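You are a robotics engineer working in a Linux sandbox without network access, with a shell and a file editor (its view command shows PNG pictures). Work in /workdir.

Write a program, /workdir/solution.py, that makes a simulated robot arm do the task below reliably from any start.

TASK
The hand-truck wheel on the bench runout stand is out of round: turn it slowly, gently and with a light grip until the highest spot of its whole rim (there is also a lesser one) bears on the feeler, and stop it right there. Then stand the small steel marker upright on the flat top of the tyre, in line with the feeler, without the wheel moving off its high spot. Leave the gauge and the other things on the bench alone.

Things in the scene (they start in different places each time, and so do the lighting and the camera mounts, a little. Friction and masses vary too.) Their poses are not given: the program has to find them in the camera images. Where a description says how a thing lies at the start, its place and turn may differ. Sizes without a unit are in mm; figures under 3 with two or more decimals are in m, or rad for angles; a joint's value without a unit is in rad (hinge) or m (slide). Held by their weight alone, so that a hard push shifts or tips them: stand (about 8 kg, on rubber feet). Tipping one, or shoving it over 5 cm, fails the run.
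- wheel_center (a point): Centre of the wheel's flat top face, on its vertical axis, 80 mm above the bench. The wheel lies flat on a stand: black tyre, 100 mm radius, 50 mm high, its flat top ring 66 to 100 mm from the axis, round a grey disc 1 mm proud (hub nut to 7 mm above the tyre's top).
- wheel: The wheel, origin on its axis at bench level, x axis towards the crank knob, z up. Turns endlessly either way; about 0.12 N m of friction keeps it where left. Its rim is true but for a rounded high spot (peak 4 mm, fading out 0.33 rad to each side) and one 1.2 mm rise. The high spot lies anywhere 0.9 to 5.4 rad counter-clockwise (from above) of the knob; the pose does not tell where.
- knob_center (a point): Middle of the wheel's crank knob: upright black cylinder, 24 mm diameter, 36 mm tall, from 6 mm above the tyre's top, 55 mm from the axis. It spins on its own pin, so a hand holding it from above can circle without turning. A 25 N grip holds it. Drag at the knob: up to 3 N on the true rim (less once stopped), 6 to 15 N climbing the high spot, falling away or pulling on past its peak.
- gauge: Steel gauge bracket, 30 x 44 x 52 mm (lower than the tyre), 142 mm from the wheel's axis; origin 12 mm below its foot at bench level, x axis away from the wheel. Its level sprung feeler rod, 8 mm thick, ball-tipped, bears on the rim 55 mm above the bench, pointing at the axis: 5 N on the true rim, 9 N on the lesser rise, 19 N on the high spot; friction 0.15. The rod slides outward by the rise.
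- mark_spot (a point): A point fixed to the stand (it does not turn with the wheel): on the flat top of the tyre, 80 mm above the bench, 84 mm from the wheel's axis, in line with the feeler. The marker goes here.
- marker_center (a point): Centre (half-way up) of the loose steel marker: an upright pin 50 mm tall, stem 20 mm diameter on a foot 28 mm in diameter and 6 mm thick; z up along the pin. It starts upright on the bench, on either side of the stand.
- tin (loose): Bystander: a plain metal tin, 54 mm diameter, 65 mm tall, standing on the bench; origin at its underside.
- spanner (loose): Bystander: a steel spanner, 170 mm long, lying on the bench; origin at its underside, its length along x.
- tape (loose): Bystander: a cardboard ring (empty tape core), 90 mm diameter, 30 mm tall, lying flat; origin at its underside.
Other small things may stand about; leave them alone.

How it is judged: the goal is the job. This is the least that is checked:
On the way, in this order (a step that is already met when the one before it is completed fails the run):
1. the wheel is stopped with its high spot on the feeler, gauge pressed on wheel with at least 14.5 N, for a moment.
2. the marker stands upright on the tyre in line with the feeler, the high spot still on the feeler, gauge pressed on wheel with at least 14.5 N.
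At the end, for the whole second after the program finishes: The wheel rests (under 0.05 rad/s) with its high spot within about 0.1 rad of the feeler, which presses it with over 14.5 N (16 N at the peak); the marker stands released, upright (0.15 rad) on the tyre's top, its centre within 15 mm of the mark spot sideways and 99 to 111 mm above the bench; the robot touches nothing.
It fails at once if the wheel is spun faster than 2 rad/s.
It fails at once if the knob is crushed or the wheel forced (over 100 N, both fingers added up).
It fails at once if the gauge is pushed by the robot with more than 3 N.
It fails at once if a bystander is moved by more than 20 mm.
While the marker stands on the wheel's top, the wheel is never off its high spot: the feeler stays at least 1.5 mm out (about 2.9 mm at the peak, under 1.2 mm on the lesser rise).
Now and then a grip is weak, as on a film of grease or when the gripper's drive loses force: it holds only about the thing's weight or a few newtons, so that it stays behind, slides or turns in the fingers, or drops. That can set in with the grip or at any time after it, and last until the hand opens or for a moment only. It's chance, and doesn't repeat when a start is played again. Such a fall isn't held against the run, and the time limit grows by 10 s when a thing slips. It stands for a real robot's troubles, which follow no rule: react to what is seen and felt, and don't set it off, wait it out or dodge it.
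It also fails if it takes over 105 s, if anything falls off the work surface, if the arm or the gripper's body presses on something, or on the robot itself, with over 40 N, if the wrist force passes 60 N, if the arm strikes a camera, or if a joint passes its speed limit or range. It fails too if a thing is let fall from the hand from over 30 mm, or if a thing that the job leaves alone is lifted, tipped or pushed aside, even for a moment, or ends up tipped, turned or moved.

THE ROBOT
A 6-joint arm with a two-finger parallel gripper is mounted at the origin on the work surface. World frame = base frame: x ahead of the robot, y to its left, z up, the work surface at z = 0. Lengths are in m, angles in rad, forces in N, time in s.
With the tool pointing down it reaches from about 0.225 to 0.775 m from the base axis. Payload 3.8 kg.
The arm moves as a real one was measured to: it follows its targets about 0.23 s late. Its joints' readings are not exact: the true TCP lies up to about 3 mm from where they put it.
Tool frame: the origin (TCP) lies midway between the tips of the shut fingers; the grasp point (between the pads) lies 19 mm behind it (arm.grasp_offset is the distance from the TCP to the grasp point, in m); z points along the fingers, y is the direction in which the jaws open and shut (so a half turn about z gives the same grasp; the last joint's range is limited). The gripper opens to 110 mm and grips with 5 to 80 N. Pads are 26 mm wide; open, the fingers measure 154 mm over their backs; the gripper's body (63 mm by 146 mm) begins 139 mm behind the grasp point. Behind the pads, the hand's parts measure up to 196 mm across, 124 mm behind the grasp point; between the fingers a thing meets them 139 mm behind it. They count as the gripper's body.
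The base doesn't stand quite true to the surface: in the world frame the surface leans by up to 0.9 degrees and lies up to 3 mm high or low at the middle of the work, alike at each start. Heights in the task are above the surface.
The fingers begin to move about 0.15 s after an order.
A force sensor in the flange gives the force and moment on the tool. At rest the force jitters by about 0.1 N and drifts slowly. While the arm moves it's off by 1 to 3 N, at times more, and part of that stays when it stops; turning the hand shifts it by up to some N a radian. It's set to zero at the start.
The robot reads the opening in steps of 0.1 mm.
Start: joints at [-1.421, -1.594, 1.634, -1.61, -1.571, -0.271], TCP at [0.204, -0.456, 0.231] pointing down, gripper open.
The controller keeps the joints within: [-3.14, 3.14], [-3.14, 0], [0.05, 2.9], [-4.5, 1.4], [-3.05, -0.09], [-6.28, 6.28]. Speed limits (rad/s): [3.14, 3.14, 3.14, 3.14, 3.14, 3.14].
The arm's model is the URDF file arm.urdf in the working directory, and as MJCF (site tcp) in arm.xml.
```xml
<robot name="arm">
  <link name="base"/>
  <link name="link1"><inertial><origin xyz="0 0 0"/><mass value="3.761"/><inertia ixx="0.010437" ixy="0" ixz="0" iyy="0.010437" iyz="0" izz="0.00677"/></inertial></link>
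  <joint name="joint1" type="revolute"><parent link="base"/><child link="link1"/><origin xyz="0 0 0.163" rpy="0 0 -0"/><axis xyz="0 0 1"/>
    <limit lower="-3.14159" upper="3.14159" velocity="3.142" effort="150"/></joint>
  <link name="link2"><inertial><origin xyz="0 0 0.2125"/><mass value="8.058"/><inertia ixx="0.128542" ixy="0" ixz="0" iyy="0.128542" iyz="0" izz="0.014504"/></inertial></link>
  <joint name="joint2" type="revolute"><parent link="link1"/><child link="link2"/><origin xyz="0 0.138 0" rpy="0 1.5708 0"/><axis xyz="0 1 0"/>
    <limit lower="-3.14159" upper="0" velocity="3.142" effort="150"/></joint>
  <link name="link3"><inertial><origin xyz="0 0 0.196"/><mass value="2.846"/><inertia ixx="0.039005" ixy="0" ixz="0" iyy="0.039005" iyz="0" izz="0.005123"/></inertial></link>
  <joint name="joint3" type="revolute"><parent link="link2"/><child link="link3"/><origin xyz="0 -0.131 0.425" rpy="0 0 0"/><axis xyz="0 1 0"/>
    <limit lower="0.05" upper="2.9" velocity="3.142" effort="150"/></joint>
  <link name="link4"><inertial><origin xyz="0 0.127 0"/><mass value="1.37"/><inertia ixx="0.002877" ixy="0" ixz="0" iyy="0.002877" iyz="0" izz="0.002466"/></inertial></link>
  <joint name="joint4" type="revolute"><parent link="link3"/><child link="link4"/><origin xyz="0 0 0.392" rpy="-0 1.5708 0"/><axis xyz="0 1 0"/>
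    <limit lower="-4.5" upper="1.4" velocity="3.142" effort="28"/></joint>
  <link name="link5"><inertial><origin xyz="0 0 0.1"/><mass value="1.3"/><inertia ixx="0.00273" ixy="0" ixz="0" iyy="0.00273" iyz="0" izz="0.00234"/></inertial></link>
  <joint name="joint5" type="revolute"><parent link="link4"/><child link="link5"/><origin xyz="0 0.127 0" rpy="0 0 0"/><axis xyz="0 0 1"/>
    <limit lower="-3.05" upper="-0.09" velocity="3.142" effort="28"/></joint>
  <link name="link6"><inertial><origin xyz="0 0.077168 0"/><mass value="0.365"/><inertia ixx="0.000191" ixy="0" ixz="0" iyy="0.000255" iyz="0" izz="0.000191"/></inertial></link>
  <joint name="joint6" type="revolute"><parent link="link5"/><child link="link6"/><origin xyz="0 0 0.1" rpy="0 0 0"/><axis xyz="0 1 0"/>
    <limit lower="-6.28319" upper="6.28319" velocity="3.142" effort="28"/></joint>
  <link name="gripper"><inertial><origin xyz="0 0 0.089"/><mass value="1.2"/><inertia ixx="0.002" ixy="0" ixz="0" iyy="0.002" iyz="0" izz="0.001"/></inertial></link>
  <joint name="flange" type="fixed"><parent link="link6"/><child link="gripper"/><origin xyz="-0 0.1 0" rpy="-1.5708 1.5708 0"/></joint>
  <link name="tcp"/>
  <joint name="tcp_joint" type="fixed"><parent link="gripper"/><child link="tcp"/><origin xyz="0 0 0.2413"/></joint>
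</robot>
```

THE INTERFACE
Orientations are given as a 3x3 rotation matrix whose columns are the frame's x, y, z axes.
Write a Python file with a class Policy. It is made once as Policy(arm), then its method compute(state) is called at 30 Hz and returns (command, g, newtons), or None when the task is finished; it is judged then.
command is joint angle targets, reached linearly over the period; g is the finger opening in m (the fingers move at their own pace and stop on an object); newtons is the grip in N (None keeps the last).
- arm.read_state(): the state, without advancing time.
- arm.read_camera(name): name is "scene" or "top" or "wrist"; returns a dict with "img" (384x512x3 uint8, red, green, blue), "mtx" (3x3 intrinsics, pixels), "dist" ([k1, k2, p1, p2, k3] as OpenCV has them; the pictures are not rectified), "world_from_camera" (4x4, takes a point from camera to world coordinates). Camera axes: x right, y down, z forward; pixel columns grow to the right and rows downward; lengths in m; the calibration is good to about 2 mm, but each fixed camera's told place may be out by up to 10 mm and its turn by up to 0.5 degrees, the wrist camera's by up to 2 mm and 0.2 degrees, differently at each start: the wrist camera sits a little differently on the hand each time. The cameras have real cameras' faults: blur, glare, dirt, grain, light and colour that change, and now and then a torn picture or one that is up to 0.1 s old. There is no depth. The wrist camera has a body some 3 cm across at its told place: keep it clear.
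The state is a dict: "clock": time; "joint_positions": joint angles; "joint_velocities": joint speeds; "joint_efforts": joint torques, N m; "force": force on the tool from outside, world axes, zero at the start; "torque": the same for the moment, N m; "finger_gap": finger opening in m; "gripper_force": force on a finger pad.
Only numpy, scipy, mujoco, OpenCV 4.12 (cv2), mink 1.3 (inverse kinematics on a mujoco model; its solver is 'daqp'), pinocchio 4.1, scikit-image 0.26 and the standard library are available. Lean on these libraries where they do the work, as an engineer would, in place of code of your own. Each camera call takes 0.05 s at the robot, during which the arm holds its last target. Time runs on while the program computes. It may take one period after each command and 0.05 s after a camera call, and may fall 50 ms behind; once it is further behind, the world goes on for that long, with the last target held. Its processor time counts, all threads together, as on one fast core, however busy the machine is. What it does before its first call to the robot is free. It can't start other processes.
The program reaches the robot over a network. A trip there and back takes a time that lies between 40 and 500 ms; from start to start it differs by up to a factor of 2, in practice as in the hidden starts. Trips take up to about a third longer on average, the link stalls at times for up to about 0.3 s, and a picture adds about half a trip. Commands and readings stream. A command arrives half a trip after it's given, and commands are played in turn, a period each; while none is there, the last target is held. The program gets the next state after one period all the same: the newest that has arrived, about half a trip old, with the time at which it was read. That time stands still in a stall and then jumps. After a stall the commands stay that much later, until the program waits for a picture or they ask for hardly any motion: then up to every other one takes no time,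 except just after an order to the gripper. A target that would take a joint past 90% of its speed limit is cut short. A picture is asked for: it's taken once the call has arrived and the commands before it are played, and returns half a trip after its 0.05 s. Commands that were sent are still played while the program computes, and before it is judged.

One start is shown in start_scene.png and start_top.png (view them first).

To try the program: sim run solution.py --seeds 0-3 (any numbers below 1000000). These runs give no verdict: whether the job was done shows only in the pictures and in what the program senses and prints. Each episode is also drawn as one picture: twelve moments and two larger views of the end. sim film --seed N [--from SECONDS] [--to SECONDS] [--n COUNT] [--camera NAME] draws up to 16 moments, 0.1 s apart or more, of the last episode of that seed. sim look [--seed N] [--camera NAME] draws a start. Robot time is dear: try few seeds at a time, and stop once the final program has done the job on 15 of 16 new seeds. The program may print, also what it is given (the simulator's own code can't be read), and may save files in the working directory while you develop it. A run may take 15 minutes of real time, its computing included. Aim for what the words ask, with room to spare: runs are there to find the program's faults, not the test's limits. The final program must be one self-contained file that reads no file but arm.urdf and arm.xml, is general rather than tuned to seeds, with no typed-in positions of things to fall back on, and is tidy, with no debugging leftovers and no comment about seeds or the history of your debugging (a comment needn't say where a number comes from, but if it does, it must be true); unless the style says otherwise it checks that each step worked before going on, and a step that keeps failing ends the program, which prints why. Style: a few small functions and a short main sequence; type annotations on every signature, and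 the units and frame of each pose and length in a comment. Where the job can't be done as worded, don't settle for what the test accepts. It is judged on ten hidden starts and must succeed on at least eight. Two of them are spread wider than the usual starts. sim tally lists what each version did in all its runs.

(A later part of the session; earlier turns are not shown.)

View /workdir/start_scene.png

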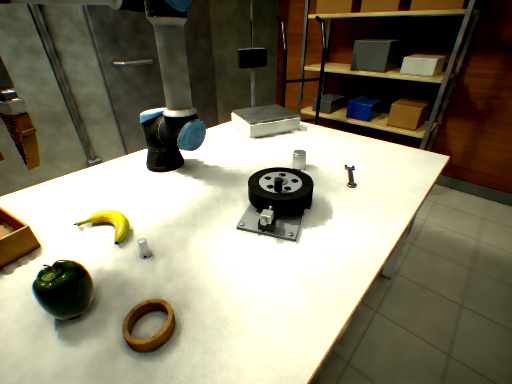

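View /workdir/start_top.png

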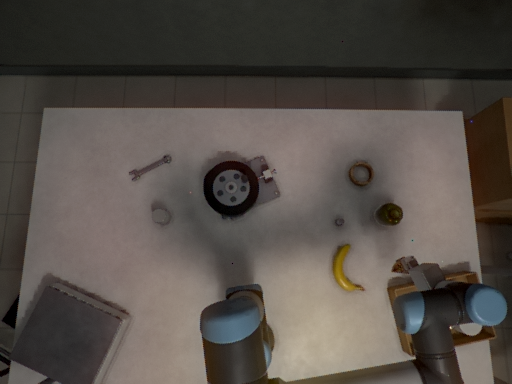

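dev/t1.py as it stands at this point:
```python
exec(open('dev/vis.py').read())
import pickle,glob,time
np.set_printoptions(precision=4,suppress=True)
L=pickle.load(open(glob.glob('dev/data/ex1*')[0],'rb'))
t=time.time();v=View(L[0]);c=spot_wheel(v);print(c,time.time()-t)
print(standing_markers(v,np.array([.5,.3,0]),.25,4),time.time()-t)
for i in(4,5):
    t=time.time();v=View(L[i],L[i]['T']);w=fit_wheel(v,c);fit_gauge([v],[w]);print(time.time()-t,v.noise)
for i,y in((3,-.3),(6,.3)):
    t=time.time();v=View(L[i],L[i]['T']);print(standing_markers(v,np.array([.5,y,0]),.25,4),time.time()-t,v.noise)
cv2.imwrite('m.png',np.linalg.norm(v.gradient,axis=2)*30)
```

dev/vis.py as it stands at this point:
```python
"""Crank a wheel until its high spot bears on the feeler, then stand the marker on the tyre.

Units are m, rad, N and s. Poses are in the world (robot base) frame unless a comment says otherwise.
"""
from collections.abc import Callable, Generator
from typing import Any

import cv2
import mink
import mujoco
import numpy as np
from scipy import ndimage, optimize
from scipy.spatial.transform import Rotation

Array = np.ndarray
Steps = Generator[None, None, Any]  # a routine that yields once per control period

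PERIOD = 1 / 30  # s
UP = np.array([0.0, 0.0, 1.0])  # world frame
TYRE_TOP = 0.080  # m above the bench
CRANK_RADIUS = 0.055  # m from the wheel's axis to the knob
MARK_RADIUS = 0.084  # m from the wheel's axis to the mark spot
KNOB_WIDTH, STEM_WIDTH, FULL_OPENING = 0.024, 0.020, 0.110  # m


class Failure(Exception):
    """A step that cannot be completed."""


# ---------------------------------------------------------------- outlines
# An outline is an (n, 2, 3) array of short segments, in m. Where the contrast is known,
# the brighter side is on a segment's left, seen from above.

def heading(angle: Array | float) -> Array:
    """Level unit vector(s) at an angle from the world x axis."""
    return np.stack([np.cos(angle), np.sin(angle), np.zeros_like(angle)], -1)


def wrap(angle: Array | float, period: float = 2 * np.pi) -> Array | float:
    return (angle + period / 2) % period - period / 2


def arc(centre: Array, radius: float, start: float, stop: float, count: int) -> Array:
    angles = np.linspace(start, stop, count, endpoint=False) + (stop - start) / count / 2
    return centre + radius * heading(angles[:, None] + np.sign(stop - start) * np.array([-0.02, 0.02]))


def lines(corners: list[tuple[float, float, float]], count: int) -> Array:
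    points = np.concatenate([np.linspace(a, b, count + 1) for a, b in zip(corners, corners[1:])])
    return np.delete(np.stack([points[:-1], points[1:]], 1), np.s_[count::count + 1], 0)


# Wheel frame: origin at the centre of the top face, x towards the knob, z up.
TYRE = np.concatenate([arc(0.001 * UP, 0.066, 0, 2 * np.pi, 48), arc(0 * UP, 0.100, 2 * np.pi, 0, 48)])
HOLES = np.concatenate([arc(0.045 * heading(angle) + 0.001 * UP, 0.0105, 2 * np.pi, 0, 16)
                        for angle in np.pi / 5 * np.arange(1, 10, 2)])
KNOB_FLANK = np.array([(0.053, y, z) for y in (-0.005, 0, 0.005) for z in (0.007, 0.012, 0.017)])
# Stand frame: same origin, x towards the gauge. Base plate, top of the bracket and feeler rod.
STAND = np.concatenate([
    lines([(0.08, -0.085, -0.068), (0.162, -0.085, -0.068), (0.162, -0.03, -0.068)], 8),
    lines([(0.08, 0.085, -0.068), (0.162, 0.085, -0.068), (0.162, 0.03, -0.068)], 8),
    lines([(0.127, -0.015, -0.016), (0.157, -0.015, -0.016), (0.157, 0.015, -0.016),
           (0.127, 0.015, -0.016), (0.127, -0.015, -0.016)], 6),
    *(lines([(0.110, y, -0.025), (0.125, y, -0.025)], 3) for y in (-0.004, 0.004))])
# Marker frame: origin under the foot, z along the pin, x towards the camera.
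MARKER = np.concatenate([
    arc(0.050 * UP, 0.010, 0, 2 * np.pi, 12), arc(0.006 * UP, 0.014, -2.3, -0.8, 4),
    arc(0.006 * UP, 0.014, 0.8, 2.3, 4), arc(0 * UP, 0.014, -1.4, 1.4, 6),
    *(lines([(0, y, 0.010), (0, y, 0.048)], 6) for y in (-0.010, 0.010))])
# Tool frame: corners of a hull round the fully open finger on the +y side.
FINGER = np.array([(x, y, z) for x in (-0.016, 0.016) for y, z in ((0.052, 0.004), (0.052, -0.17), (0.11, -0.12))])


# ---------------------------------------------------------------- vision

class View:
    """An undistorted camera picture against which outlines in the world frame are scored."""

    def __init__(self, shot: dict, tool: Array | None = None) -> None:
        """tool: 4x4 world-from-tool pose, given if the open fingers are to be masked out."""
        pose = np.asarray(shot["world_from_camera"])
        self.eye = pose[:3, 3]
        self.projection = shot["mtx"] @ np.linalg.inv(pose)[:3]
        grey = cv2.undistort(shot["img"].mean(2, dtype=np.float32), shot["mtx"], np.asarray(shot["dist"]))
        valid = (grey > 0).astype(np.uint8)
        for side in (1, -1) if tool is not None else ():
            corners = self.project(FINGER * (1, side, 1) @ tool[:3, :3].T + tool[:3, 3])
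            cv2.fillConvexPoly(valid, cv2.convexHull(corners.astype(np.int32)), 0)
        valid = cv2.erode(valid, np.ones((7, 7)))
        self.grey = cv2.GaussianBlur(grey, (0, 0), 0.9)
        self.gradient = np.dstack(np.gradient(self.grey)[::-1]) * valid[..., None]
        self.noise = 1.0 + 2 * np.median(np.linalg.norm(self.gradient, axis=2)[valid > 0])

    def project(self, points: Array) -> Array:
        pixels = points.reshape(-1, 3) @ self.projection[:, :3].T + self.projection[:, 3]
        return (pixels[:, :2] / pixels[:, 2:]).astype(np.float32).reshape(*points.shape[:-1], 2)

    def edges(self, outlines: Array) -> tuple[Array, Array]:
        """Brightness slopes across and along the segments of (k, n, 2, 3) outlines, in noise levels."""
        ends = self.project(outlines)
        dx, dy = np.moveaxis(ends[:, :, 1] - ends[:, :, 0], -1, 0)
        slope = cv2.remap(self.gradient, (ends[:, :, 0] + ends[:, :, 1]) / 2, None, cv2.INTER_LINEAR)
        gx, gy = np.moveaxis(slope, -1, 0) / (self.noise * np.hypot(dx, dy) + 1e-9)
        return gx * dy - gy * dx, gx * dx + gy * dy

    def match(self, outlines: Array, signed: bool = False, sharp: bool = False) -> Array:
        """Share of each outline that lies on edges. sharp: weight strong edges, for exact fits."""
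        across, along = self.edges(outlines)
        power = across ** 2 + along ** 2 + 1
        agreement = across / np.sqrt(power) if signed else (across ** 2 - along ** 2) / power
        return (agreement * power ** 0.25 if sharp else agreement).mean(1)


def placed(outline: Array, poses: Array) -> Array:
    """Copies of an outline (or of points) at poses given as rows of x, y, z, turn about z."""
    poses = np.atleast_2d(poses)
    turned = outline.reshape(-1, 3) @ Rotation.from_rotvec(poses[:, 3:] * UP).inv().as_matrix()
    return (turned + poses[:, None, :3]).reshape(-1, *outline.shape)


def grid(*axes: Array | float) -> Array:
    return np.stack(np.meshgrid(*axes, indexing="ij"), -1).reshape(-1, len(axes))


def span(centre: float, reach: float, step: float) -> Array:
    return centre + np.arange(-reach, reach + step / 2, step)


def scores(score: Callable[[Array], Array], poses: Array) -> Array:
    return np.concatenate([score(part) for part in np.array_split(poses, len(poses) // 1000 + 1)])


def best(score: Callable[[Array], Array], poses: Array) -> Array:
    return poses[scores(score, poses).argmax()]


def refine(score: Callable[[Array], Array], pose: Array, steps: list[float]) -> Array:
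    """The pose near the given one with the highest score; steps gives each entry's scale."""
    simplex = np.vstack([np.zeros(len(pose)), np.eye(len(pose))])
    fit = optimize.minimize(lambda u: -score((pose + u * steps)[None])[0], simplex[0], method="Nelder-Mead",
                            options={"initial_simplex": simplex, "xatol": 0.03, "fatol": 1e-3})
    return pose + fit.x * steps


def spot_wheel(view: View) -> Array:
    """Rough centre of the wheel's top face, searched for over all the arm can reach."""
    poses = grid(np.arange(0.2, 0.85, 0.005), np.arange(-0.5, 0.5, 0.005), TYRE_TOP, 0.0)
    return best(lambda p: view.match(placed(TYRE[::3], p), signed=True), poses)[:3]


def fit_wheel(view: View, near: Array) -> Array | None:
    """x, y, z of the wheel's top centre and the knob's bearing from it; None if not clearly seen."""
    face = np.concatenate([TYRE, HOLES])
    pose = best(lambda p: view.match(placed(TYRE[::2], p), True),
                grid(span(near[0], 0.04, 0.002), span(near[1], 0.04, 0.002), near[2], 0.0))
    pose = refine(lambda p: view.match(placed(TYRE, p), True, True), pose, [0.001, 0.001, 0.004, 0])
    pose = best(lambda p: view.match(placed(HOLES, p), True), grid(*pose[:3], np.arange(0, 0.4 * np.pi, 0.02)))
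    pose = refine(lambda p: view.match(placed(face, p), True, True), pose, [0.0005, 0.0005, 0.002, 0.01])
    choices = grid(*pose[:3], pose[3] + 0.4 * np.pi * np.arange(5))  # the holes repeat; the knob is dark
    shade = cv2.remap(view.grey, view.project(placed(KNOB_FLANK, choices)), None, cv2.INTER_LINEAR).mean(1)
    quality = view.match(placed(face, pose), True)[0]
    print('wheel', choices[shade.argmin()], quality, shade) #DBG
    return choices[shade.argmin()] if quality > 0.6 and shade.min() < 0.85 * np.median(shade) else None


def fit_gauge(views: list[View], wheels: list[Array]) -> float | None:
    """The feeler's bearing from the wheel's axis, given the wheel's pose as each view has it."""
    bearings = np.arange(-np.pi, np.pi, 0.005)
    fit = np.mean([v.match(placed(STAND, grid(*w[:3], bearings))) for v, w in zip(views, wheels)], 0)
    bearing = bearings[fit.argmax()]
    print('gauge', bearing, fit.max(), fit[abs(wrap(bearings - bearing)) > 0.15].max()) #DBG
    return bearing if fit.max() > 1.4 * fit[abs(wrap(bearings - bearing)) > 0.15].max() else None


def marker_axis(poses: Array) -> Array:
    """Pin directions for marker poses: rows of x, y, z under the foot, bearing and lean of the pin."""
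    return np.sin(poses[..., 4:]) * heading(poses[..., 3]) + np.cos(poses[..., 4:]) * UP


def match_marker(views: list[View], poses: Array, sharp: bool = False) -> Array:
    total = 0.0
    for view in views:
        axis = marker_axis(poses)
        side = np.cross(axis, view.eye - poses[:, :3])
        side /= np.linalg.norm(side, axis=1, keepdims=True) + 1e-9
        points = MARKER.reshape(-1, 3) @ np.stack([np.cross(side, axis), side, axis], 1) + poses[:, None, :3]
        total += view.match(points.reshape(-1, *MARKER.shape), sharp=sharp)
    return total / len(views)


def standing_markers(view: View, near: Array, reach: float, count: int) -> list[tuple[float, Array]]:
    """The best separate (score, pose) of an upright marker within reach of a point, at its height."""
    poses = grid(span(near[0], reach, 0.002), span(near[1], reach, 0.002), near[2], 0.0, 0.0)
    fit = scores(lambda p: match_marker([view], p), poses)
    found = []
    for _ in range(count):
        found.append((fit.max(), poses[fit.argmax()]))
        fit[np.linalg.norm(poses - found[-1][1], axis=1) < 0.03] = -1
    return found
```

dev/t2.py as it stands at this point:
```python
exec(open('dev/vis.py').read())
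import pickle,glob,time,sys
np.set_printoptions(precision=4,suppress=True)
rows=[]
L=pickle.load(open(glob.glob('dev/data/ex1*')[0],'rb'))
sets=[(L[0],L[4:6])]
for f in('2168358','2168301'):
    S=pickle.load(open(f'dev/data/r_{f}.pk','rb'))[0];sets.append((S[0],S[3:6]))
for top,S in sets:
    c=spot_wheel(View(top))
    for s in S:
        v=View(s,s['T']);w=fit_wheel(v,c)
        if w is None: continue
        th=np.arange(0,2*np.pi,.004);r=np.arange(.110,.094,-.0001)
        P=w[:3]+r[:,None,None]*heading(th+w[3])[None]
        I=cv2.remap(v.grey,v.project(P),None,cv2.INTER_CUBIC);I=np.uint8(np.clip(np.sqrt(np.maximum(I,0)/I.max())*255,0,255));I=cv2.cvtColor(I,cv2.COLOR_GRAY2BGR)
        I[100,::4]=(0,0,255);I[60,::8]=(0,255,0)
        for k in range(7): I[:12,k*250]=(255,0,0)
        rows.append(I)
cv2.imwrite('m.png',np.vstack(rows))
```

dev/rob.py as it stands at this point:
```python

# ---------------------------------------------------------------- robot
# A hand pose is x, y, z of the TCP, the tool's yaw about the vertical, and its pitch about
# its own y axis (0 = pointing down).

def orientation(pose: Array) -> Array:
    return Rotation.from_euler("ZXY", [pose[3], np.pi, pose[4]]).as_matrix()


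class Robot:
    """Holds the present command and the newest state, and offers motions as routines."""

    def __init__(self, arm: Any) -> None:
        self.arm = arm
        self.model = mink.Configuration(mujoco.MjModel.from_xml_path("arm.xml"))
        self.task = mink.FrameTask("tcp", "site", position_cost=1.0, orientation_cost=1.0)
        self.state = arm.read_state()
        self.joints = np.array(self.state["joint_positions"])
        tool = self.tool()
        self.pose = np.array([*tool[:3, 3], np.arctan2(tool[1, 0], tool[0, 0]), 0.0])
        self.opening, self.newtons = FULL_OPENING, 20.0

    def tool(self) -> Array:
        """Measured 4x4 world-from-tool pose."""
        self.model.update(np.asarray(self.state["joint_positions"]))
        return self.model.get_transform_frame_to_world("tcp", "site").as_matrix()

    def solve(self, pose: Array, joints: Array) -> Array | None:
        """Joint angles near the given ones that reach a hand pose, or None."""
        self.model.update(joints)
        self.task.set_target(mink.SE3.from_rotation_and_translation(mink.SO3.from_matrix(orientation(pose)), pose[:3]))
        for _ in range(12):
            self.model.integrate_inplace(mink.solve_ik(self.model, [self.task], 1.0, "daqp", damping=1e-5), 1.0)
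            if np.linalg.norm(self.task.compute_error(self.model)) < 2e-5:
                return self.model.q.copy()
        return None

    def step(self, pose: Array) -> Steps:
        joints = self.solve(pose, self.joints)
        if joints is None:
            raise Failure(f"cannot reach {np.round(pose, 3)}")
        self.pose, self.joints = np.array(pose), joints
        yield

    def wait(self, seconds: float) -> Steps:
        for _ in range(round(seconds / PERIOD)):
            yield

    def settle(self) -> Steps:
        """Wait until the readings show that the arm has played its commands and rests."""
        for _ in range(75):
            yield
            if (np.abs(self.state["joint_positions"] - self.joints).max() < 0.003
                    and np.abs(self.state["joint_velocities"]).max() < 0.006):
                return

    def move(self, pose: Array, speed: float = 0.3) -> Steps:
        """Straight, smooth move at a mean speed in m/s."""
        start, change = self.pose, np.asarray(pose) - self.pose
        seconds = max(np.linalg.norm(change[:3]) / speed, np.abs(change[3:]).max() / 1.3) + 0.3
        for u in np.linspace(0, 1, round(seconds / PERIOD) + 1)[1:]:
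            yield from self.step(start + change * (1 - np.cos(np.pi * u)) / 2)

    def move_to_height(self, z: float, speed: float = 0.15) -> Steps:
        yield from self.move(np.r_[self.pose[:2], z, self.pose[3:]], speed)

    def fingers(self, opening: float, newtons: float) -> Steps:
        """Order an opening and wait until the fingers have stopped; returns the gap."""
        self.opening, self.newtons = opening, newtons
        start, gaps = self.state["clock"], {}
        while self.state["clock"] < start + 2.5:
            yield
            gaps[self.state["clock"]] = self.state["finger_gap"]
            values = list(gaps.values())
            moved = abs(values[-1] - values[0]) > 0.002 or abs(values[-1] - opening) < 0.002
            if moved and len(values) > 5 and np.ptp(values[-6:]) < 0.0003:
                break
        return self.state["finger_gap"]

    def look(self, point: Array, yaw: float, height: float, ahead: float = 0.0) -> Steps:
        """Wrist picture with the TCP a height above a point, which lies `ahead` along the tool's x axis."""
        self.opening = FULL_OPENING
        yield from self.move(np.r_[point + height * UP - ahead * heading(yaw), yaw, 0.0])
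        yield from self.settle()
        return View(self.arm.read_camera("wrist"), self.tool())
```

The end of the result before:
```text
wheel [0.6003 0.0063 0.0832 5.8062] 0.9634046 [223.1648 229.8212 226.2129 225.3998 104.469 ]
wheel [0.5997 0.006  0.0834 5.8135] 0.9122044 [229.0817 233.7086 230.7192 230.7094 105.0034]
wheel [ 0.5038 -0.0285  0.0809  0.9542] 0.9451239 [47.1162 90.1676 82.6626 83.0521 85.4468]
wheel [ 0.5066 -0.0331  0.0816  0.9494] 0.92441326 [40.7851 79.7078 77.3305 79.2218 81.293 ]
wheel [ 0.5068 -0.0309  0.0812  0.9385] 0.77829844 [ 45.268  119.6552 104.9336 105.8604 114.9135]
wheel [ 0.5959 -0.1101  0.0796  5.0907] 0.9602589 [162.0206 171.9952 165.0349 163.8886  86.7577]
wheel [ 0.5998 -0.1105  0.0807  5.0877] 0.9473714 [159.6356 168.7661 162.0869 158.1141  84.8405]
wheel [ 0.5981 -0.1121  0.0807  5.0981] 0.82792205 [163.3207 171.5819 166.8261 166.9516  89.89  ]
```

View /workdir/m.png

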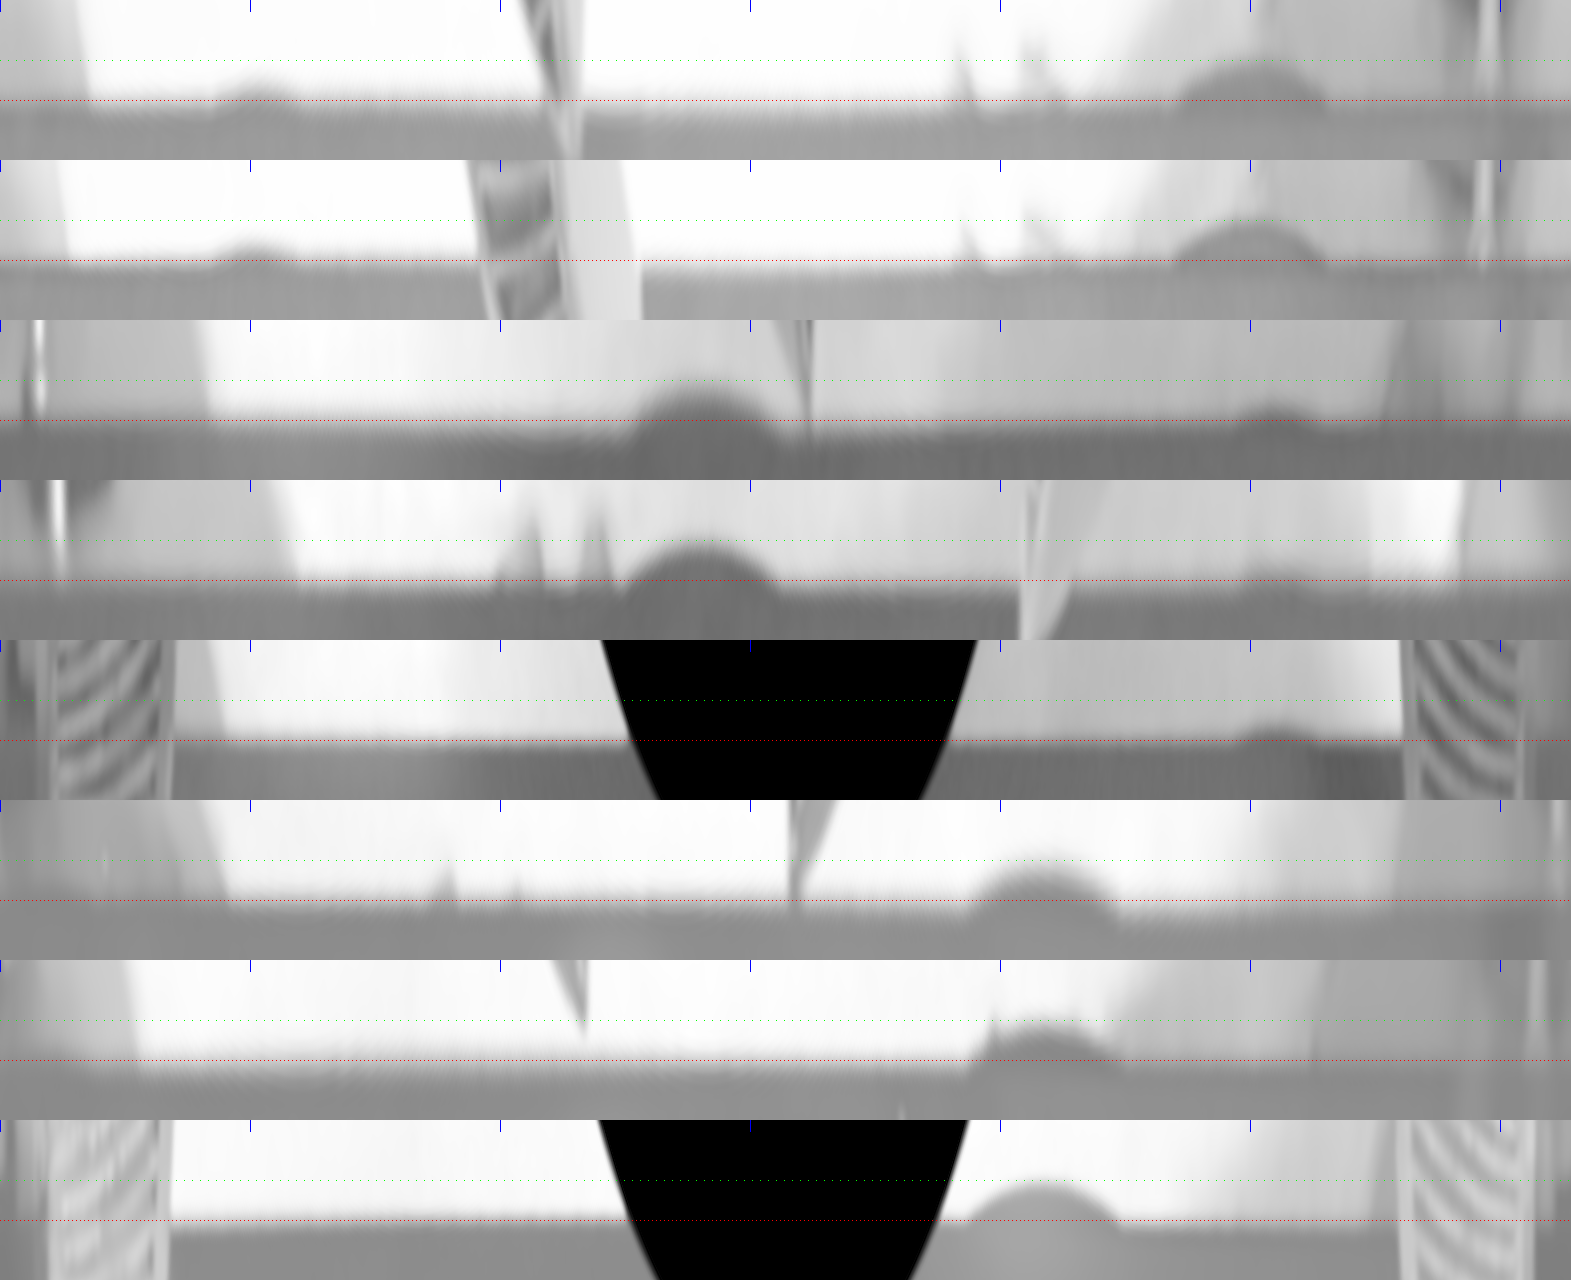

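```bash
cd /workdir; python - <<'E'
s=open('dev/vis.py').read()
s=s.replace('''def marker_axis(''','''def runout(view: View, wheel: Array) -> Array:
    """Rise of the rim (m) at RIM_BEARINGS from the knob; NaN where its edge cannot be seen."""
    radii = np.arange(0.096, 0.107, 0.0002)
    ring = heading(wheel[3] + RIM_BEARINGS[:, None] + np.array([0.01, -0.01]))
    across, _ = view.edges(wheel[:3] + radii[:, None, None, None] * ring)
    radius = np.where(across.max(0) > 1, radii[across.argmax(0)], np.nan)
    return radius - np.nanmedian(radius)


def fit_high_spot(runouts: list[Array]) -> float | None:
    """The high spot's bearing from the knob; None unless it stands out in the measured rims."""
    rise = np.array(runouts)[:, None]
    hump = 0.0037 * np.maximum(0, 1 - (wrap(RIM_BEARINGS - RIM_BEARINGS[:, None]) / HIGH_SPOT_REACH) ** 2)
    gain = np.exp(-((rise - hump) / 0.0012) ** 2) - np.exp(-(rise / 0.0012) ** 2)
    fit = np.nansum(gain, axis=2).mean(0) * RIM_BEARINGS[1] / (2 * HIGH_SPOT_REACH)
    bearing = RIM_BEARINGS[fit.argmax()]
    rival = fit[abs(wrap(RIM_BEARINGS - bearing)) > HIGH_SPOT_REACH].max()
    print('high', bearing, fit.max(), rival) #DBG
    return bearing if fit.max() > max(rival, 0) + 0.15 else None


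def marker_axis(''')
s=s.replace('''KNOB_WIDTH,''','''HIGH_SPOT_REACH = 0.33  # rad from its peak to the true rim
RIM_BEARINGS = np.linspace(0, 2 * np.pi, 720, endpoint=False)  # rad, wheel frame
KNOB_WIDTH,''')
open('dev/vis.py','w').write(s)
E
cat > dev/t3.py <<'E'
exec(open('dev/vis.py').read())
import pickle,glob,time,sys
np.set_printoptions(precision=4,suppress=True)
L=pickle.load(open(glob.glob('dev/data/ex1*')[0],'rb'))
sets=[(L[0],L[4:6],[L[3],L[6]])]
for f in('2168358','2168301'):
    S=pickle.load(open(f'dev/data/r_{f}.pk','rb'))[0];sets.append((S[0],S[3:5]+[S[8]],[S[2],S[9]]))
for top,S,M in sets:
    c=spot_wheel(View(top))
    for s in S:
        v=View(s,s['T']);w=fit_wheel(v,c)
        if w is None: continue
        t=time.time();fit_high_spot([runout(v,w)])
    for v,y,r in [(View(top),.3,.3),(View(top),-.3,.3)]+[(View(s,s['T']),y,.25) for s,y in zip(M,(-.3,.3))]:
        print([(round(float(a),2),b[:2]) for a,b in standing_markers(v,np.array([.5,y,0]),r,4)])
E
python dev/t3.py
```

```text
wheel [0.6003 0.0063 0.0832 5.8062] 0.9634046 [223.1648 229.8212 226.2129 225.3998 104.469 ]
high 5.009094953223726 0.777589750178732 -0.19349748317487087
wheel [0.5997 0.006  0.0834 5.8135] 0.9122044 [229.0817 233.7086 230.7192 230.7094 105.0034]
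high 5.000368306963754 0.7701042390493421 0.0012458974688154243
[(0.62, array([0.572, 0.024])), (0.58, array([0.616, 0.002])), (0.5, array([0.474, 0.466])), (0.46, array([0.622, 0.048]))]
[(0.69, array([ 0.582, -0.028])), (0.56, array([ 0.452, -0.532])), (0.54, array([ 0.636, -0.036])), (0.52, array([ 0.476, -0.498]))]
[(0.45, array([ 0.402, -0.486])), (0.43, array([ 0.402, -0.516])), (0.4, array([ 0.434, -0.47 ])), (0.36, array([ 0.534, -0.348]))]
[(0.51, array([0.468, 0.474])), (0.33, array([0.482, 0.444])), (0.14, array([0.45 , 0.448])), (0.14, array([0.498, 0.47 ]))]
wheel [ 0.5038 -0.0285  0.0809  0.9542] 0.9451239 [47.1162 90.1676 82.6626 83.0521 85.4468]
high 2.853613327010729 0.3465332856812433 -0.1228902767088881
wheel [ 0.5066 -0.0331  0.0816  0.9494] 0.92441326 [40.7851 79.7078 77.3305 79.2218 81.293 ]
high 2.8012534494508987 0.6519634978765086 -0.06822758777549899
wheel [0.4871 0.0198 0.0893 3.7146] 0.12211867 [80.8297 81.6254 27.7402 68.2893 31.765 ]
[(0.73, array([0.508, 0.026])), (0.51, array([0.528, 0.412])), (0.48, array([0.638, 0.41 ])), (0.48, array([0.49 , 0.148]))]
[(0.79, array([ 0.464, -0.008])), (0.75, array([ 0.482, -0.058])), (0.74, array([ 0.506, -0.02 ])), (0.69, array([ 0.534, -0.056]))]
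[(0.4, array([ 0.266, -0.31 ])), (0.39, array([ 0.408, -0.49 ])), (0.34, array([ 0.406, -0.52 ])), (0.34, array([ 0.464, -0.516]))]
[(0.55, array([0.532, 0.4  ])), (0.49, array([0.508, 0.236])), (0.41, array([0.58 , 0.188])), (0.37, array([0.502, 0.058]))]
wheel [ 0.5959 -0.1101  0.0796  5.0907] 0.9602589 [162.0206 171.9952 165.0349 163.8886  86.7577]
high 4.171336912266447 0.3422263369817376 -0.2636366801386425
wheel [ 0.5998 -0.1105  0.0807  5.0877] 0.9473714 [159.6356 168.7661 162.0869 158.1141  84.8405]
high 4.180063558526419 0.7842794717497339 -0.3242071444494622
wheel [ 0.5998 -0.1106  0.0805  6.1137] 0.9315836 [166.7005 160.6589 157.0716 157.2048  77.7769]
high 4.180063558526419 0.7083396494047157 -0.1950722953371371
[(0.63, array([0.424, 0.406])), (0.39, array([0.76 , 0.532])), (0.35, array([0.444, 0.46 ])), (0.34, array([0.45 , 0.422]))]
[(0.63, array([ 0.598, -0.07 ])), (0.62, array([ 0.572, -0.116])), (0.55, array([ 0.606, -0.158])), (0.53, array([ 0.616, -0.114]))]
[(0.56, array([ 0.606, -0.094])), (0.49, array([ 0.57 , -0.282])), (0.43, array([ 0.594, -0.142])), (0.41, array([ 0.632, -0.142]))]
[(0.44, array([0.428, 0.436])), (0.26, array([0.608, 0.508])), (0.22, array([0.416, 0.408])), (0.15, array([0.458, 0.438]))]
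```

```bash
cd /workdir; python - <<'E'
s=open('dev/vis.py').read()
a=s.index('def runout(');b=s.index('def marker_axis(')
s=s[:a]+'''def runout(view: View, wheel: Array) -> Array:
    """Rise of the rim's outline (m) at RIM_BEARINGS from the knob; NaN where it cannot be seen."""
    radii = np.arange(0.096, 0.107, 0.0002)
    ring = heading(wheel[3] + RIM_BEARINGS[:, None] + np.array([0.01, -0.01]))
    across, _ = view.edges(wheel[:3] + radii[:, None, None, None] * ring)
    radius = np.where(across.max(0) > 1, radii[across.argmax(0)], np.nan)
    basis = heading(RIM_BEARINGS) + UP  # a circle's offset and radius
    circle = optimize.least_squares(lambda c: np.nan_to_num(radius - basis @ c), np.nanmedian(radius) * UP,
                                    loss="cauchy", f_scale=0.0003, x_scale=0.001)
    return radius - basis @ circle.x


def match_high_spot(view: View, wheel: Array) -> Array:
    """For each of RIM_BEARINGS, how much better a high spot there explains the rim than a true rim."""
    outward = heading(wheel[3] + RIM_BEARINGS)
    sight = wheel[:3] + 0.1 * outward - view.eye
    hidden = 0.003 * (sight * outward).sum(1) / -sight[:, 2]  # the bulge ends about 3 mm below the top face
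    hump = 0.004 * (1 - (wrap(RIM_BEARINGS - RIM_BEARINGS[:, None]) / HIGH_SPOT_REACH) ** 2)
    rise = runout(view, wheel)
    gain = np.exp(-((rise - np.maximum(hump - hidden, 0)) / 0.0012) ** 2) - np.exp(-(rise / 0.0012) ** 2)
    return np.nansum(gain, axis=1) * RIM_BEARINGS[1] / (2 * HIGH_SPOT_REACH)


def fit_high_spot(views: list[View], wheels: list[Array]) -> float | None:
    """The high spot's bearing from the knob; None unless it stands out from the rest of the rim."""
    fit = np.mean([match_high_spot(view, wheel) for view, wheel in zip(views, wheels)], 0)
    bearing = RIM_BEARINGS[fit.argmax()]
    rival = fit[abs(wrap(RIM_BEARINGS - bearing)) > HIGH_SPOT_REACH].max()
    print('high', bearing, fit.max(), rival) #DBG
    return bearing if fit.max() > max(rival, 0) + 0.15 else None


'''+s[b:]
open('dev/vis.py','w').write(s)
E
python dev/t3.py | grep high
python - <<'E'
s=open('/workdir/dev/rob.py').read()
s=s.replace('''        self.opening, self.newtons = FULL_OPENING, 20.0
''','''        self.opening, self.newtons = FULL_OPENING, 20.0
        self.camera_shift = np.zeros(3)  # m, tool frame: the wrist camera's true place less its told one
''')
s=s.replace('''        return View(self.arm.read_camera("wrist"), self.tool())
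''','''        shot, tool = dict(self.arm.read_camera("wrist")), self.tool()
        shot["world_from_camera"] = np.array(shot["world_from_camera"])
        shot["world_from_camera"][:3, 3] += tool[:3, :3] @ self.camera_shift
        return View(shot, tool)
''')
s=s.replace('''    def solve(''','''    def load(self) -> Array:
        """Force on the fingers in the tool frame. The sideways parts come from the steadier moment."""
        axes = self.tool()[:3, :3].T
        moment, force = axes @ self.state["torque"], axes @ self.state["force"]
        return np.array([moment[1] / SENSOR_LEVER, -moment[0] / SENSOR_LEVER, force[2]])

    def mean_load(self) -> Steps:
        loads = []
        for _ in range(6):
            yield
            loads.append(self.load())
        return np.mean(loads, 0)

    def solve(''')
open('/workdir/dev/rob.py','w').write(s)
s=open('/workdir/dev/vis.py').read()
s=s.replace("KNOB_WIDTH,","SENSOR_LEVER = 0.326  # m from the point the moment is read about to the pads\nKNOB_WIDTH,",1)
s=s.replace("from typing","from dataclasses import dataclass\nfrom typing")
open('/workdir/dev/vis.py','w').write(s)
E
cat > dev/job.py <<'E'

# ---------------------------------------------------------------- the wheel

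@dataclass
class Stand:
    centre: Array  # m, world: centre of the wheel's top face
    knob: float  # rad: the knob's bearing from the centre, world frame
    feeler: float  # rad: the feeler's bearing from the centre, world frame
    high_spot: float  # rad: the high spot's bearing from the knob, wheel frame

    def turn_needed(self) -> float:
        return wrap(self.feeler - self.knob - self.high_spot)

    def mark_spot(self) -> Array:
        return self.centre + MARK_RADIUS * heading(self.feeler)


def look_at_wheel(robot: Robot, centre: Array, yaw: float) -> Steps:
    """A wrist view of the wheel and the wheel's pose in it."""
    for ahead in (0.0, -0.03, 0.02):
        view = yield from robot.look(centre, yaw, 0.17, ahead)
        wheel = fit_wheel(view, centre)
        if wheel is not None:
            return view, wheel
    raise Failure("the wheel cannot be made out")


def survey(robot: Robot, centre: Array) -> Steps:
    """Measure the stand from opposite sides, which also shows the wrist camera's mounting error."""
    views, wheels = [], []
    for yaw in (0.0, np.pi, np.pi / 2, 1.5 * np.pi):
        view, wheel = yield from look_at_wheel(robot, centre, yaw)
        views.append(view)
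        wheels.append(wheel)
        if len(views) < 2:
            continue
        feeler, high_spot = fit_gauge(views, wheels), fit_high_spot(views, wheels)
        if feeler is not None and high_spot is not None and abs(wrap(wheels[0][3] - wheel[3])) < 0.05:
            robot.camera_shift += (wheels[1] - wheels[0])[:3] / 2 * (1, -1, 0)
            return Stand(np.mean(wheels[:2], 0)[:3], wheel[3], feeler, high_spot)
    raise Failure("the gauge or the high spot cannot be made out")


def check_wheel(robot: Robot, stand: Stand) -> Steps:
    """Measure the wheel's turn and the stand's place again; returns the view."""
    for yaw in stand.feeler + np.pi + np.array([0.0, 0.5, -0.5]):
        view, wheel = yield from look_at_wheel(robot, stand.centre, yaw)
        feeler = fit_gauge([view], [wheel])
        if feeler is not None:
            print('moved', wheel[:3] - stand.centre, feeler - stand.feeler) #DBG
            stand.centre, stand.knob, stand.feeler = wheel[:3], wheel[3], feeler
            print('turn needed', stand.turn_needed(), robot.state['clock']); fit_high_spot([view], [wheel]) #DBG
            return view
    raise Failure("the gauge cannot be made out")


class Crank:
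    """One hold on the knob. The hand turns with the wheel, so that a pad's face does the pushing.

    It gives way radially, and leans on the knob so that the stand's feet do not slide on the bench.
    """

    def __init__(self, robot: Robot, stand: Stand, lean: float) -> None:
        self.robot, self.centre, self.lean = robot, stand.centre, lean  # lean in N
        self.bearing = stand.knob  # rad, world: commanded bearing of the hand from the wheel's axis
        self.twist = np.pi + wrap(stand.knob - np.pi, np.pi) - stand.knob  # rad: the hand's yaw less its bearing
        self.give = np.zeros(3)  # m, tool frame: offset from the knob's nominal circle
        self.rest_load, self.gap = np.zeros(3), 0.0  # N in the tool frame before gripping; m once gripped
        self.drags: list[tuple[float, float]] = []  # measured bearing (rad) and drag (N) while turning

    def pose(self, lift: float = 0.0) -> Array:
        pose = np.r_[self.centre + CRANK_RADIUS * heading(self.bearing) + (0.007 + lift) * UP,
                     self.bearing + self.twist, 0.0]
        pose[:3] += orientation(pose) @ self.give
        return pose

    def measured_bearing(self) -> float:
        x, y, _ = self.robot.tool()[:3, 3] - self.centre
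        return self.bearing + wrap(np.arctan2(y, x) - self.bearing)

    def take_hold(self) -> Steps:
        self.robot.opening = 0.05
        yield from self.robot.move(self.pose(0.06))
        yield from self.robot.move(self.pose(), 0.08)
        yield from self.robot.settle()
        self.rest_load = yield from self.robot.mean_load()
        self.gap = yield from self.robot.fingers(0.0, 20.0)
        for _ in range(30):
            yield from self.comply()
        return abs(self.gap - KNOB_WIDTH) < 0.005

    def comply(self) -> Steps:
        """One step of giving way to the load; returns the drag, or None if the hold has failed."""
        load = self.robot.load() - self.rest_load
        self.give = np.clip(self.give + 1e-4 * PERIOD * np.array([load[0], 0, load[2] + self.lean]), -0.009, 0.009)
        yield from self.robot.step(self.pose())
        firm = abs(self.robot.state["finger_gap"] - self.gap) < 0.003 and np.linalg.norm(load) < 45
        return abs(load[1]) if firm else None

    def turn_to(self, goal: float) -> Steps:
        """Turn, slowing down for the climb, and take up the arm's flex at the end. False if the hold fails."""
        for _ in range(3):
            end, speed = self.bearing + goal - self.measured_bearing(), 0.0
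            while abs(left := end - self.bearing) > 0.001:
                speed = min(speed + 0.6 * PERIOD, np.interp(abs(left), (0, 0.08, 0.4, 0.7), (0.03, 0.17, 0.17, 0.4)))
                self.bearing += np.sign(left) * speed * PERIOD
                drag = yield from self.comply()
                if drag is None:
                    return False
                self.drags.append((self.measured_bearing(), drag))
            yield from self.robot.settle()
            print('crank', goal - self.measured_bearing(), self.give, self.robot.load() - self.rest_load) #DBG
            if abs(goal - self.measured_bearing()) < 0.01:
                break
        return True

    def felt_climb(self, goal: float) -> bool:
        """Whether the drag rose further from the goal than the narrow lesser rise could cause."""
        bearings, drags = np.reshape(self.drags, (-1, 2)).T
        away = abs(bearings - goal)
        flank, rim = drags[(away > 0.16) & (away < 0.26)], drags[away > 0.4]
        print('climb', np.mean(flank) if len(flank) else 0, np.median(rim) if len(rim) else 0, drags.max()) #DBG
        return len(rim) < 30 or np.mean(flank) > 1.5 * np.median(rim)

    def let_go(self) -> Steps:
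        yield from self.robot.fingers(0.05, 20.0)
        yield from self.robot.move_to_height(self.centre[2] + 0.07)


def turn_to_high_spot(robot: Robot, stand: Stand) -> Steps:
    for lean in (12.0, 14.0, 16.0, 18.0):
        crank, goal = Crank(robot, stand, lean), stand.knob + stand.turn_needed()
        turned = (yield from crank.take_hold()) and (yield from crank.turn_to(goal))
        yield from crank.let_go()
        if turned and not crank.felt_climb(goal):
            raise Failure("no climb was felt where the high spot was seen")
        yield from check_wheel(robot, stand)
        if abs(stand.turn_needed()) < 0.04:
            return
        print(f"The high spot is {stand.turn_needed():.2f} rad from the feeler; taking hold again.")
    raise Failure("the wheel will not stop on its high spot")


# ---------------------------------------------------------------- the marker

def inspect_marker(robot: Robot, guess: Array) -> Steps:
    """The marker's pose from two close views of a guessed one; None if it is not there."""
    views = []
    for ahead in (0.02, -0.1):
        views.append((yield from robot.look(guess[:3], np.pi, 0.14, ahead)))
    pose = best(lambda p: match_marker(views, p), grid(*(span(x, 0.012, 0.0015) for x in guess[:3]), 0.0, 0.0))
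    pose = refine(lambda p: match_marker(views, p, True), pose, [0.001, 0.001, 0.002, 0, 0])
    print('marker', pose, match_marker(views, pose[None]), robot.state['clock']) #DBG
    return pose if match_marker(views, pose[None])[0] > 0.4 else None


def find_marker(robot: Robot, stand: Stand, places: list[Array]) -> Steps:
    for place in places:
        view = yield from robot.look(place, np.pi, 0.28, -0.06)
        for fit, guess in standing_markers(view, place, 0.2, 2, stand.centre):
            print('guess', fit, guess) #DBG
            if fit > 0.3 and (pose := (yield from inspect_marker(robot, guess))) is not None:
                return pose
    raise Failure("the marker cannot be found")


def carry_marker(robot: Robot, stand: Stand, marker: Array) -> Steps:
    grasp = np.r_[marker[:3] + 0.018 * UP, np.pi, 0.0]
    robot.opening = 0.05
    yield from robot.move(grasp + (0, 0, 0.06, 0, 0))
    yield from robot.move(grasp, 0.08)
    yield from robot.settle()
    gap = yield from robot.fingers(0.0, 20.0)
    print('gap', gap) #DBG
    spot = np.r_[stand.mark_spot() + 0.018 * UP, np.pi, 0.0]
    yield from robot.move_to_height(spot[2] + 0.06, 0.12)
    yield from robot.move(spot + (0, 0, 0.06, 0, 0), 0.2)
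    yield from robot.move_to_height(spot[2] + 0.02, 0.08)
    yield from robot.settle()
    hanging = yield from robot.mean_load()
    while (height := robot.pose[2] - spot[2]) > -0.007 and robot.load()[2] - hanging[2] > -3:
        yield from robot.step(robot.pose - (0, 0, PERIOD * (0.012 if height > 0.005 else 0.004), 0, 0))
    print('touch', robot.tool()[2, 3] - spot[2], robot.state['finger_gap']) #DBG
    yield from robot.move_to_height(robot.tool()[2, 3])
    yield from robot.fingers(0.05, 20.0)
    yield from robot.move_to_height(spot[2] + 0.06, 0.1)


def main(robot: Robot) -> Steps:
    overview = View(robot.arm.read_camera("top"))
    stand = yield from survey(robot, spot_wheel(overview))
    print(stand, robot.camera_shift, stand.turn_needed()) #DBG
    yield from turn_to_high_spot(robot, stand)
    sides = [stand.centre * (1, 0, 0) + (-0.06, y, 0) for y in (0.33, -0.33)]
    hint = max(found for side in sides for found in standing_markers(overview, side, 0.25, 1, stand.centre))
    print('hint', hint) #DBG
    marker = yield from find_marker(robot, stand, [hint[1][:3], *sides])
    yield from carry_marker(robot, stand, marker)
    view = yield from check_wheel(robot, stand)
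    print(standing_markers(view, stand.mark_spot(), 0.03, 2), stand.mark_spot())
E
python - <<'E'
s=open('/workdir/dev/vis.py').read()
s=s.replace("reach: float, count: int)","reach: float, count: int, wheel: Array | None = None)")
s=s.replace("""    fit = scores(lambda p: match_marker([view], p), poses)
""","""    if wheel is not None:
        poses = poses[np.linalg.norm(poses[:, :2] - wheel[:2], axis=1) > 0.14]
    fit = scores(lambda p: match_marker([view], p), poses)
""")
open('/workdir/dev/vis.py','w').write(s)
E
cat dev/vis.py dev/rob.py dev/job.py dev/pol.py dev/log.py > dev/run.py; sim run dev/run.py --seeds 1,3,4,5
```

```text
seed 1: ran (64.84 s, 0.76 s of it while the program computed)
  peaks (forces smoothed over 0.04 s; joint_speed as a share of its limit): {'wrist_N': 23.71, 'joint_speed': 0.77}
  printed:
    wheel [ 0.5067 -0.0331  0.0815  0.9494] 0.92103213 [41.07   79.6094 77.5377 79.1229 81.503 ]
    wheel [ 0.5038 -0.0284  0.0808  0.9547] 0.94568694 [47.3997 90.0355 82.4482 83.0911 85.2894]
    gauge 1.123407346410116 0.4919858 0.08431564
    high 2.8099800957108707 0.6388289011089161 -0.14889858242005136
    Stand(centre=array([ 0.5052, -0.0308,  0.0812]), knob=np.float64(0.9546789773876907), feeler=np.float64(1.123407346410116), high_spot=np.float64(2.8099800957108707)) [-0.0014 -0.0024  0.    ] -2.6412517266884454
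    crank -0.06492768928880444 [-0.0005  0.      0.0041] [-0.5343 21.3747 -8.9954]
    crank -0.00156201267737055 [-0.0006  0.      0.0043] [ -0.5568  20.166  -10.7924]
    climb 16.151898173484405 5.8723478829362 21.407399103938555
    wheel [ 0.5052 -0.0308  0.0805  4.6169] 0.9214966 [86.8912 87.8098 80.7443 35.8918 86.8639]
    gauge 1.1284073464101159 0.6495189 0.1559144
    moved [-0.      0.     -0.0007] 0.004999999999999893
    turn needed -0.015282972633021252 31.2
    high 2.8012534494508987 0.6724065999746537 -0.08761995396328115
    hint (np.float32(0.57081634), array([ 0.2492, -0.514 ,  0.    ,  0.    ,  0.    ]))
    guess 0.34130165 [ 0.0952 -0.57    0.      0.      0.    ]
    marker [ 0.0904 -0.5734  0.0135  0.      0.    ] [0.1953] 38.3167
    guess 0.29694736 [ 0.0512 -0.584   0.      0.      0.    ]
    guess 0.66557425 [0.5352 0.398  0.     0.     0.    ]
    marker [ 0.5319  0.3987 -0.0135  0.      0.    ] [0.5944] 46.7
    gap 0.024249
    touch -0.005749201133457518 0.024111999999999998
    wheel [ 0.5053 -0.0306  0.0807  4.61  ] 0.9083299 [86.4063 87.5146 80.2734 35.5463 86.5074]
    gauge 1.1334073464101158 0.64038426 0.12928791
    moved [0.0001 0.0001 0.0002] 0.004999999999999893
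    turn needed -0.0033649823546166857 63.2333
    high 2.8099800957108707 0.6764528506147944 -0.08654783311813842
    [(np.float32(0.60422724), array([0.5128, 0.0175, 0.0807, 0.    , 0.    ])), (np.float32(0.42961603), array([0.5428, 0.0475, 0.0807, 0.    , 0.    ]))] [0.5408 0.0455 0.0807]
    saved dev/data/r_2175060.pk 63.2333
seed 3: ran (53.65 s, 0.53 s of it while the program computed)
  peaks (forces smoothed over 0.04 s; joint_speed as a share of its limit): {'wrist_N': 29.27, 'joint_speed': 0.78}
  printed:
    wheel [ 0.4976 -0.1297  0.0807  6.0112] 0.923125 [137.9613 135.6867 126.4908 130.294   49.2217]
    wheel [ 0.4965 -0.1275  0.0809  6.0201] 0.9597244 [129.0927 130.2087 123.9251 124.2382  56.5718]
    gauge 0.09840734641013782 0.6854092 0.115382716
    high 2.853613327010729 0.5545194637808191 -0.15595235302844226
    Stand(centre=array([ 0.497 , -0.1286,  0.0808]), knob=np.float64(6.020080457765672), feeler=np.float64(0.09840734641013782), high_spot=np.float64(2.853613327010729)) [-0.0005 -0.0011  0.    ] -2.4921011311866756
    crank -0.07879302563216717 [-0.0016  0.      0.0036] [ -1.4874  24.9545 -10.7504]
    crank 0.003706064398478759 [-0.0018  0.      0.0037] [ -2.6655  22.1776 -14.6951]
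    climb 20.059187950256906 6.593213152118918 26.49269532373466
    wheel [ 0.4968 -0.1286  0.08    3.5438] 0.93279666 [126.9737 129.2664  56.3711 121.4394 124.3248]
    gauge 0.1084073464101376 0.7088082 0.16130681
    moved [-0.0002  0.0001 -0.0008] 0.009999999999999787
    turn needed -0.005821049237349385 30.15
    high 2.8361600344907854 0.6880660990675058 -0.03231313018512088
    hint (np.float32(0.70230466), array([0.5108, 0.314 , 0.    , 0.    , 0.    ]))
    guess 0.6090702 [0.5288 0.338  0.     0.     0.    ]
    marker [0.5224 0.3396 0.0008 0.     0.    ] [0.6334] 36.4917
    gap 0.017673
    touch -0.0037021942084103504 0.017673
    wheel [ 0.4969 -0.1287  0.0802  3.5447] 0.92409796 [127.0197 129.244   56.2413 121.501  121.3521]
    gauge 0.10340734641013771 0.7031197 0.16886275
    moved [ 0.0001 -0.0001  0.0002] -0.004999999999999893
    turn needed -0.01169399027873741 52.1167
    high 2.8361600344907854 0.6982867217956527 -0.021691418186237987
    [(np.float32(0.57359785), array([ 0.5824, -0.12  ,  0.0802,  0.    ,  0.    ])), (np.float32(0.37454203), array([ 0.5504, -0.132 ,  0.0802,  0.    ,  0.    ]))] [ 0.5804 -0.12    0.0802]
    saved dev/data/r_2174928.pk 52.1167
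seed 4: ran (65.8 s, 0.81 s of it while the program computed)
  peaks (forces smoothed over 0.04 s; joint_speed as a share of its limit): {'wrist_N': 29.91, 'joint_speed': 0.72}
  printed:
    wheel [0.5752 0.0233 0.0804 5.9373] 0.93453383 [138.0936 137.0035 160.6582 174.108   76.3522]
    wheel [0.5747 0.0252 0.0796 5.9501] 0.9758527 [120.834  129.5539 150.7232 153.89    67.4748]
    gauge -0.4365926535898508 0.611766 0.107072935
    high 2.609267231731523 0.4808772981786665 -0.28342071371949673
    Stand(centre=array([0.575 , 0.0242, 0.08  ]), knob=np.float64(5.950111288032971), feeler=np.float64(-0.4365926535898508), high_spot=np.float64(2.609267231731523)) [-0.0003 -0.001   0.    ] -2.712785866174759
    crank -0.06308170670672242 [-0.0022  0.      0.0028] [ -1.8759  23.3147 -13.6903]
    crank 0.006654586877150592 [-0.0024  0.      0.0026] [ -1.4425  21.0572 -13.9332]
    climb 20.47203536868937 6.488029138296582 25.792163291077305
    wheel [0.575  0.0243 0.08   3.2447] 0.936225 [130.5958 132.7555  58.0565 153.6956 146.8456]
    gauge -0.4315926535898509 0.7468378 0.20794246
    moved [ 0.0001  0.0001 -0.0001] 0.004999999999999893
    turn needed -0.002391713834610343 31.3417
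    high 2.5830872929516078 0.7394974599588279 0.04733823330921208
    hint (np.float32(0.5857912), array([ 0.329, -0.328,  0.   ,  0.   ,  0.   ]))
    guess 0.43115792 [ 0.341 -0.348  0.     0.     0.   ]
    marker [ 0.3384 -0.3467 -0.009   0.      0.    ] [0.3347] 38.2417
    guess 0.4175633 [ 0.423 -0.528  0.     0.     0.   ]
    marker [ 0.4348 -0.5246  0.0147  0.      0.    ] [0.3338] 42.0667
    guess 0.6609898 [0.467 0.354 0.    0.    0.   ]
    marker [0.4641 0.3534 0.0031 0.     0.    ] [0.592] 49.6333
    gap 0.017536
    touch 0.00020859533746479808 0.017536
    wheel [0.575  0.0243 0.08   3.2428] 0.9289165 [130.3488 132.8048  58.1396 153.8156 146.2188]
    gauge -0.4315926535898509 0.7136496 0.19391191
    moved [-0.0001  0.      0.0001] 0.0
    turn needed -0.00046980778248784105 64.2083
    high 2.5830872929516078 0.7765522313361171 0.03517339082646432
    [(np.float32(0.40776986), array([ 0.6493, -0.0088,  0.08  ,  0.    ,  0.    ])), (np.float32(0.34510317), array([ 0.6693, -0.0328,  0.08  ,  0.    ,  0.    ]))] [ 0.6513 -0.0108  0.08  ]
    saved dev/data/r_2175085.pk 64.2083
seed 5: ran (51.86 s, 0.63 s of it while the program computed)
  peaks (forces smoothed over 0.04 s; joint_speed as a share of its limit): {'wrist_N': 25.81, 'joint_speed': 0.74}
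  printed:
    wheel [ 0.5583 -0.0264  0.0805  5.1839] 0.9234733 [77.0008 77.4534 76.6037 74.8503 38.1057]
    wheel [ 0.5603 -0.0258  0.0797  5.187 ] 0.95881134 [79.2806 83.8916 82.4512 79.2852 37.7031]
    gauge -0.6915926535898453 0.5994127 0.12647112
    high 2.626720524251466 0.567842462657993 -0.13647069718404778
    Stand(centre=array([ 0.5593, -0.0261,  0.0801]), knob=np.float64(5.186995110372672), feeler=np.float64(-0.6915926535898453), high_spot=np.float64(2.626720524251466)) [ 0.001  -0.0003  0.    ] -2.2221229810343974
    crank -0.04198165767195894 [-0.0017  0.      0.0017] [ -0.7501  18.359  -13.5929]
    crank 0.001178731393700616 [-0.0017  0.      0.0016] [ -0.2392  18.0984 -12.9604]
    climb 16.643638566207045 5.803059722591488 21.077463120065122
    wheel [ 0.5592 -0.0261  0.0798  2.9685] 0.9212086 [79.8802 85.2348 29.1157 76.6735 76.1134]
    gauge -0.6915926535898453 0.7228424 0.17395352
    moved [-0.0001  0.     -0.0004] 0.0
    turn needed -0.003622259225234181 29.7167
    high 2.6179938779914944 0.7457240326250126 0.03798831858716079
    hint (np.float32(0.6397412), array([ 0.4872, -0.262 ,  0.    ,  0.    ,  0.    ]))
    guess 0.59659 [ 0.5032 -0.266   0.      0.      0.    ]
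    marker [ 0.4971 -0.2679 -0.0066  0.      0.    ] [0.5826] 35.6083
    gap 0.017673
    touch -0.003761158731774558 0.017673
    wheel [ 0.5593 -0.0261  0.0798  2.969 ] 0.9156229 [79.4145 85.0495 28.845  76.7151 75.2104]
    gauge -0.6915926535898453 0.7142071 0.17933452
    moved [ 0.0001 -0.      0.0001] 0.0
    turn needed -0.004100667294169469 50.3333
    high 2.6179938779914944 0.7788808761409752 0.03337085952241512
    [(np.float32(0.5657992), array([ 0.624 , -0.0777,  0.0798,  0.    ,  0.    ])), (np.float32(0.2892987), array([ 0.64  , -0.1037,  0.0798,  0.    ,  0.    ]))] [ 0.624  -0.0797  0.0798]
    saved dev/data/r_2174886.pk 50.3333
seed 1 drawn, picture: /workdir/pics/film_8_1.png
seed 3 drawn, picture: /workdir/pics/film_8_3.png
seed 4 drawn, picture: /workdir/pics/film_8_4.png
seed 5 drawn, picture: /workdir/pics/film_8_5.png
4 run
Traceback (most recent call last):
  File "/workdir/dev/t3.py", line 13, in <module>
    t=time.time();fit_high_spot([runout(v,w)])
                  ~~~~~~~~~~~~~^^^^^^^^^^^^^^^
TypeError: fit_high_spot() missing 1 required positional argument: 'wheels'
```

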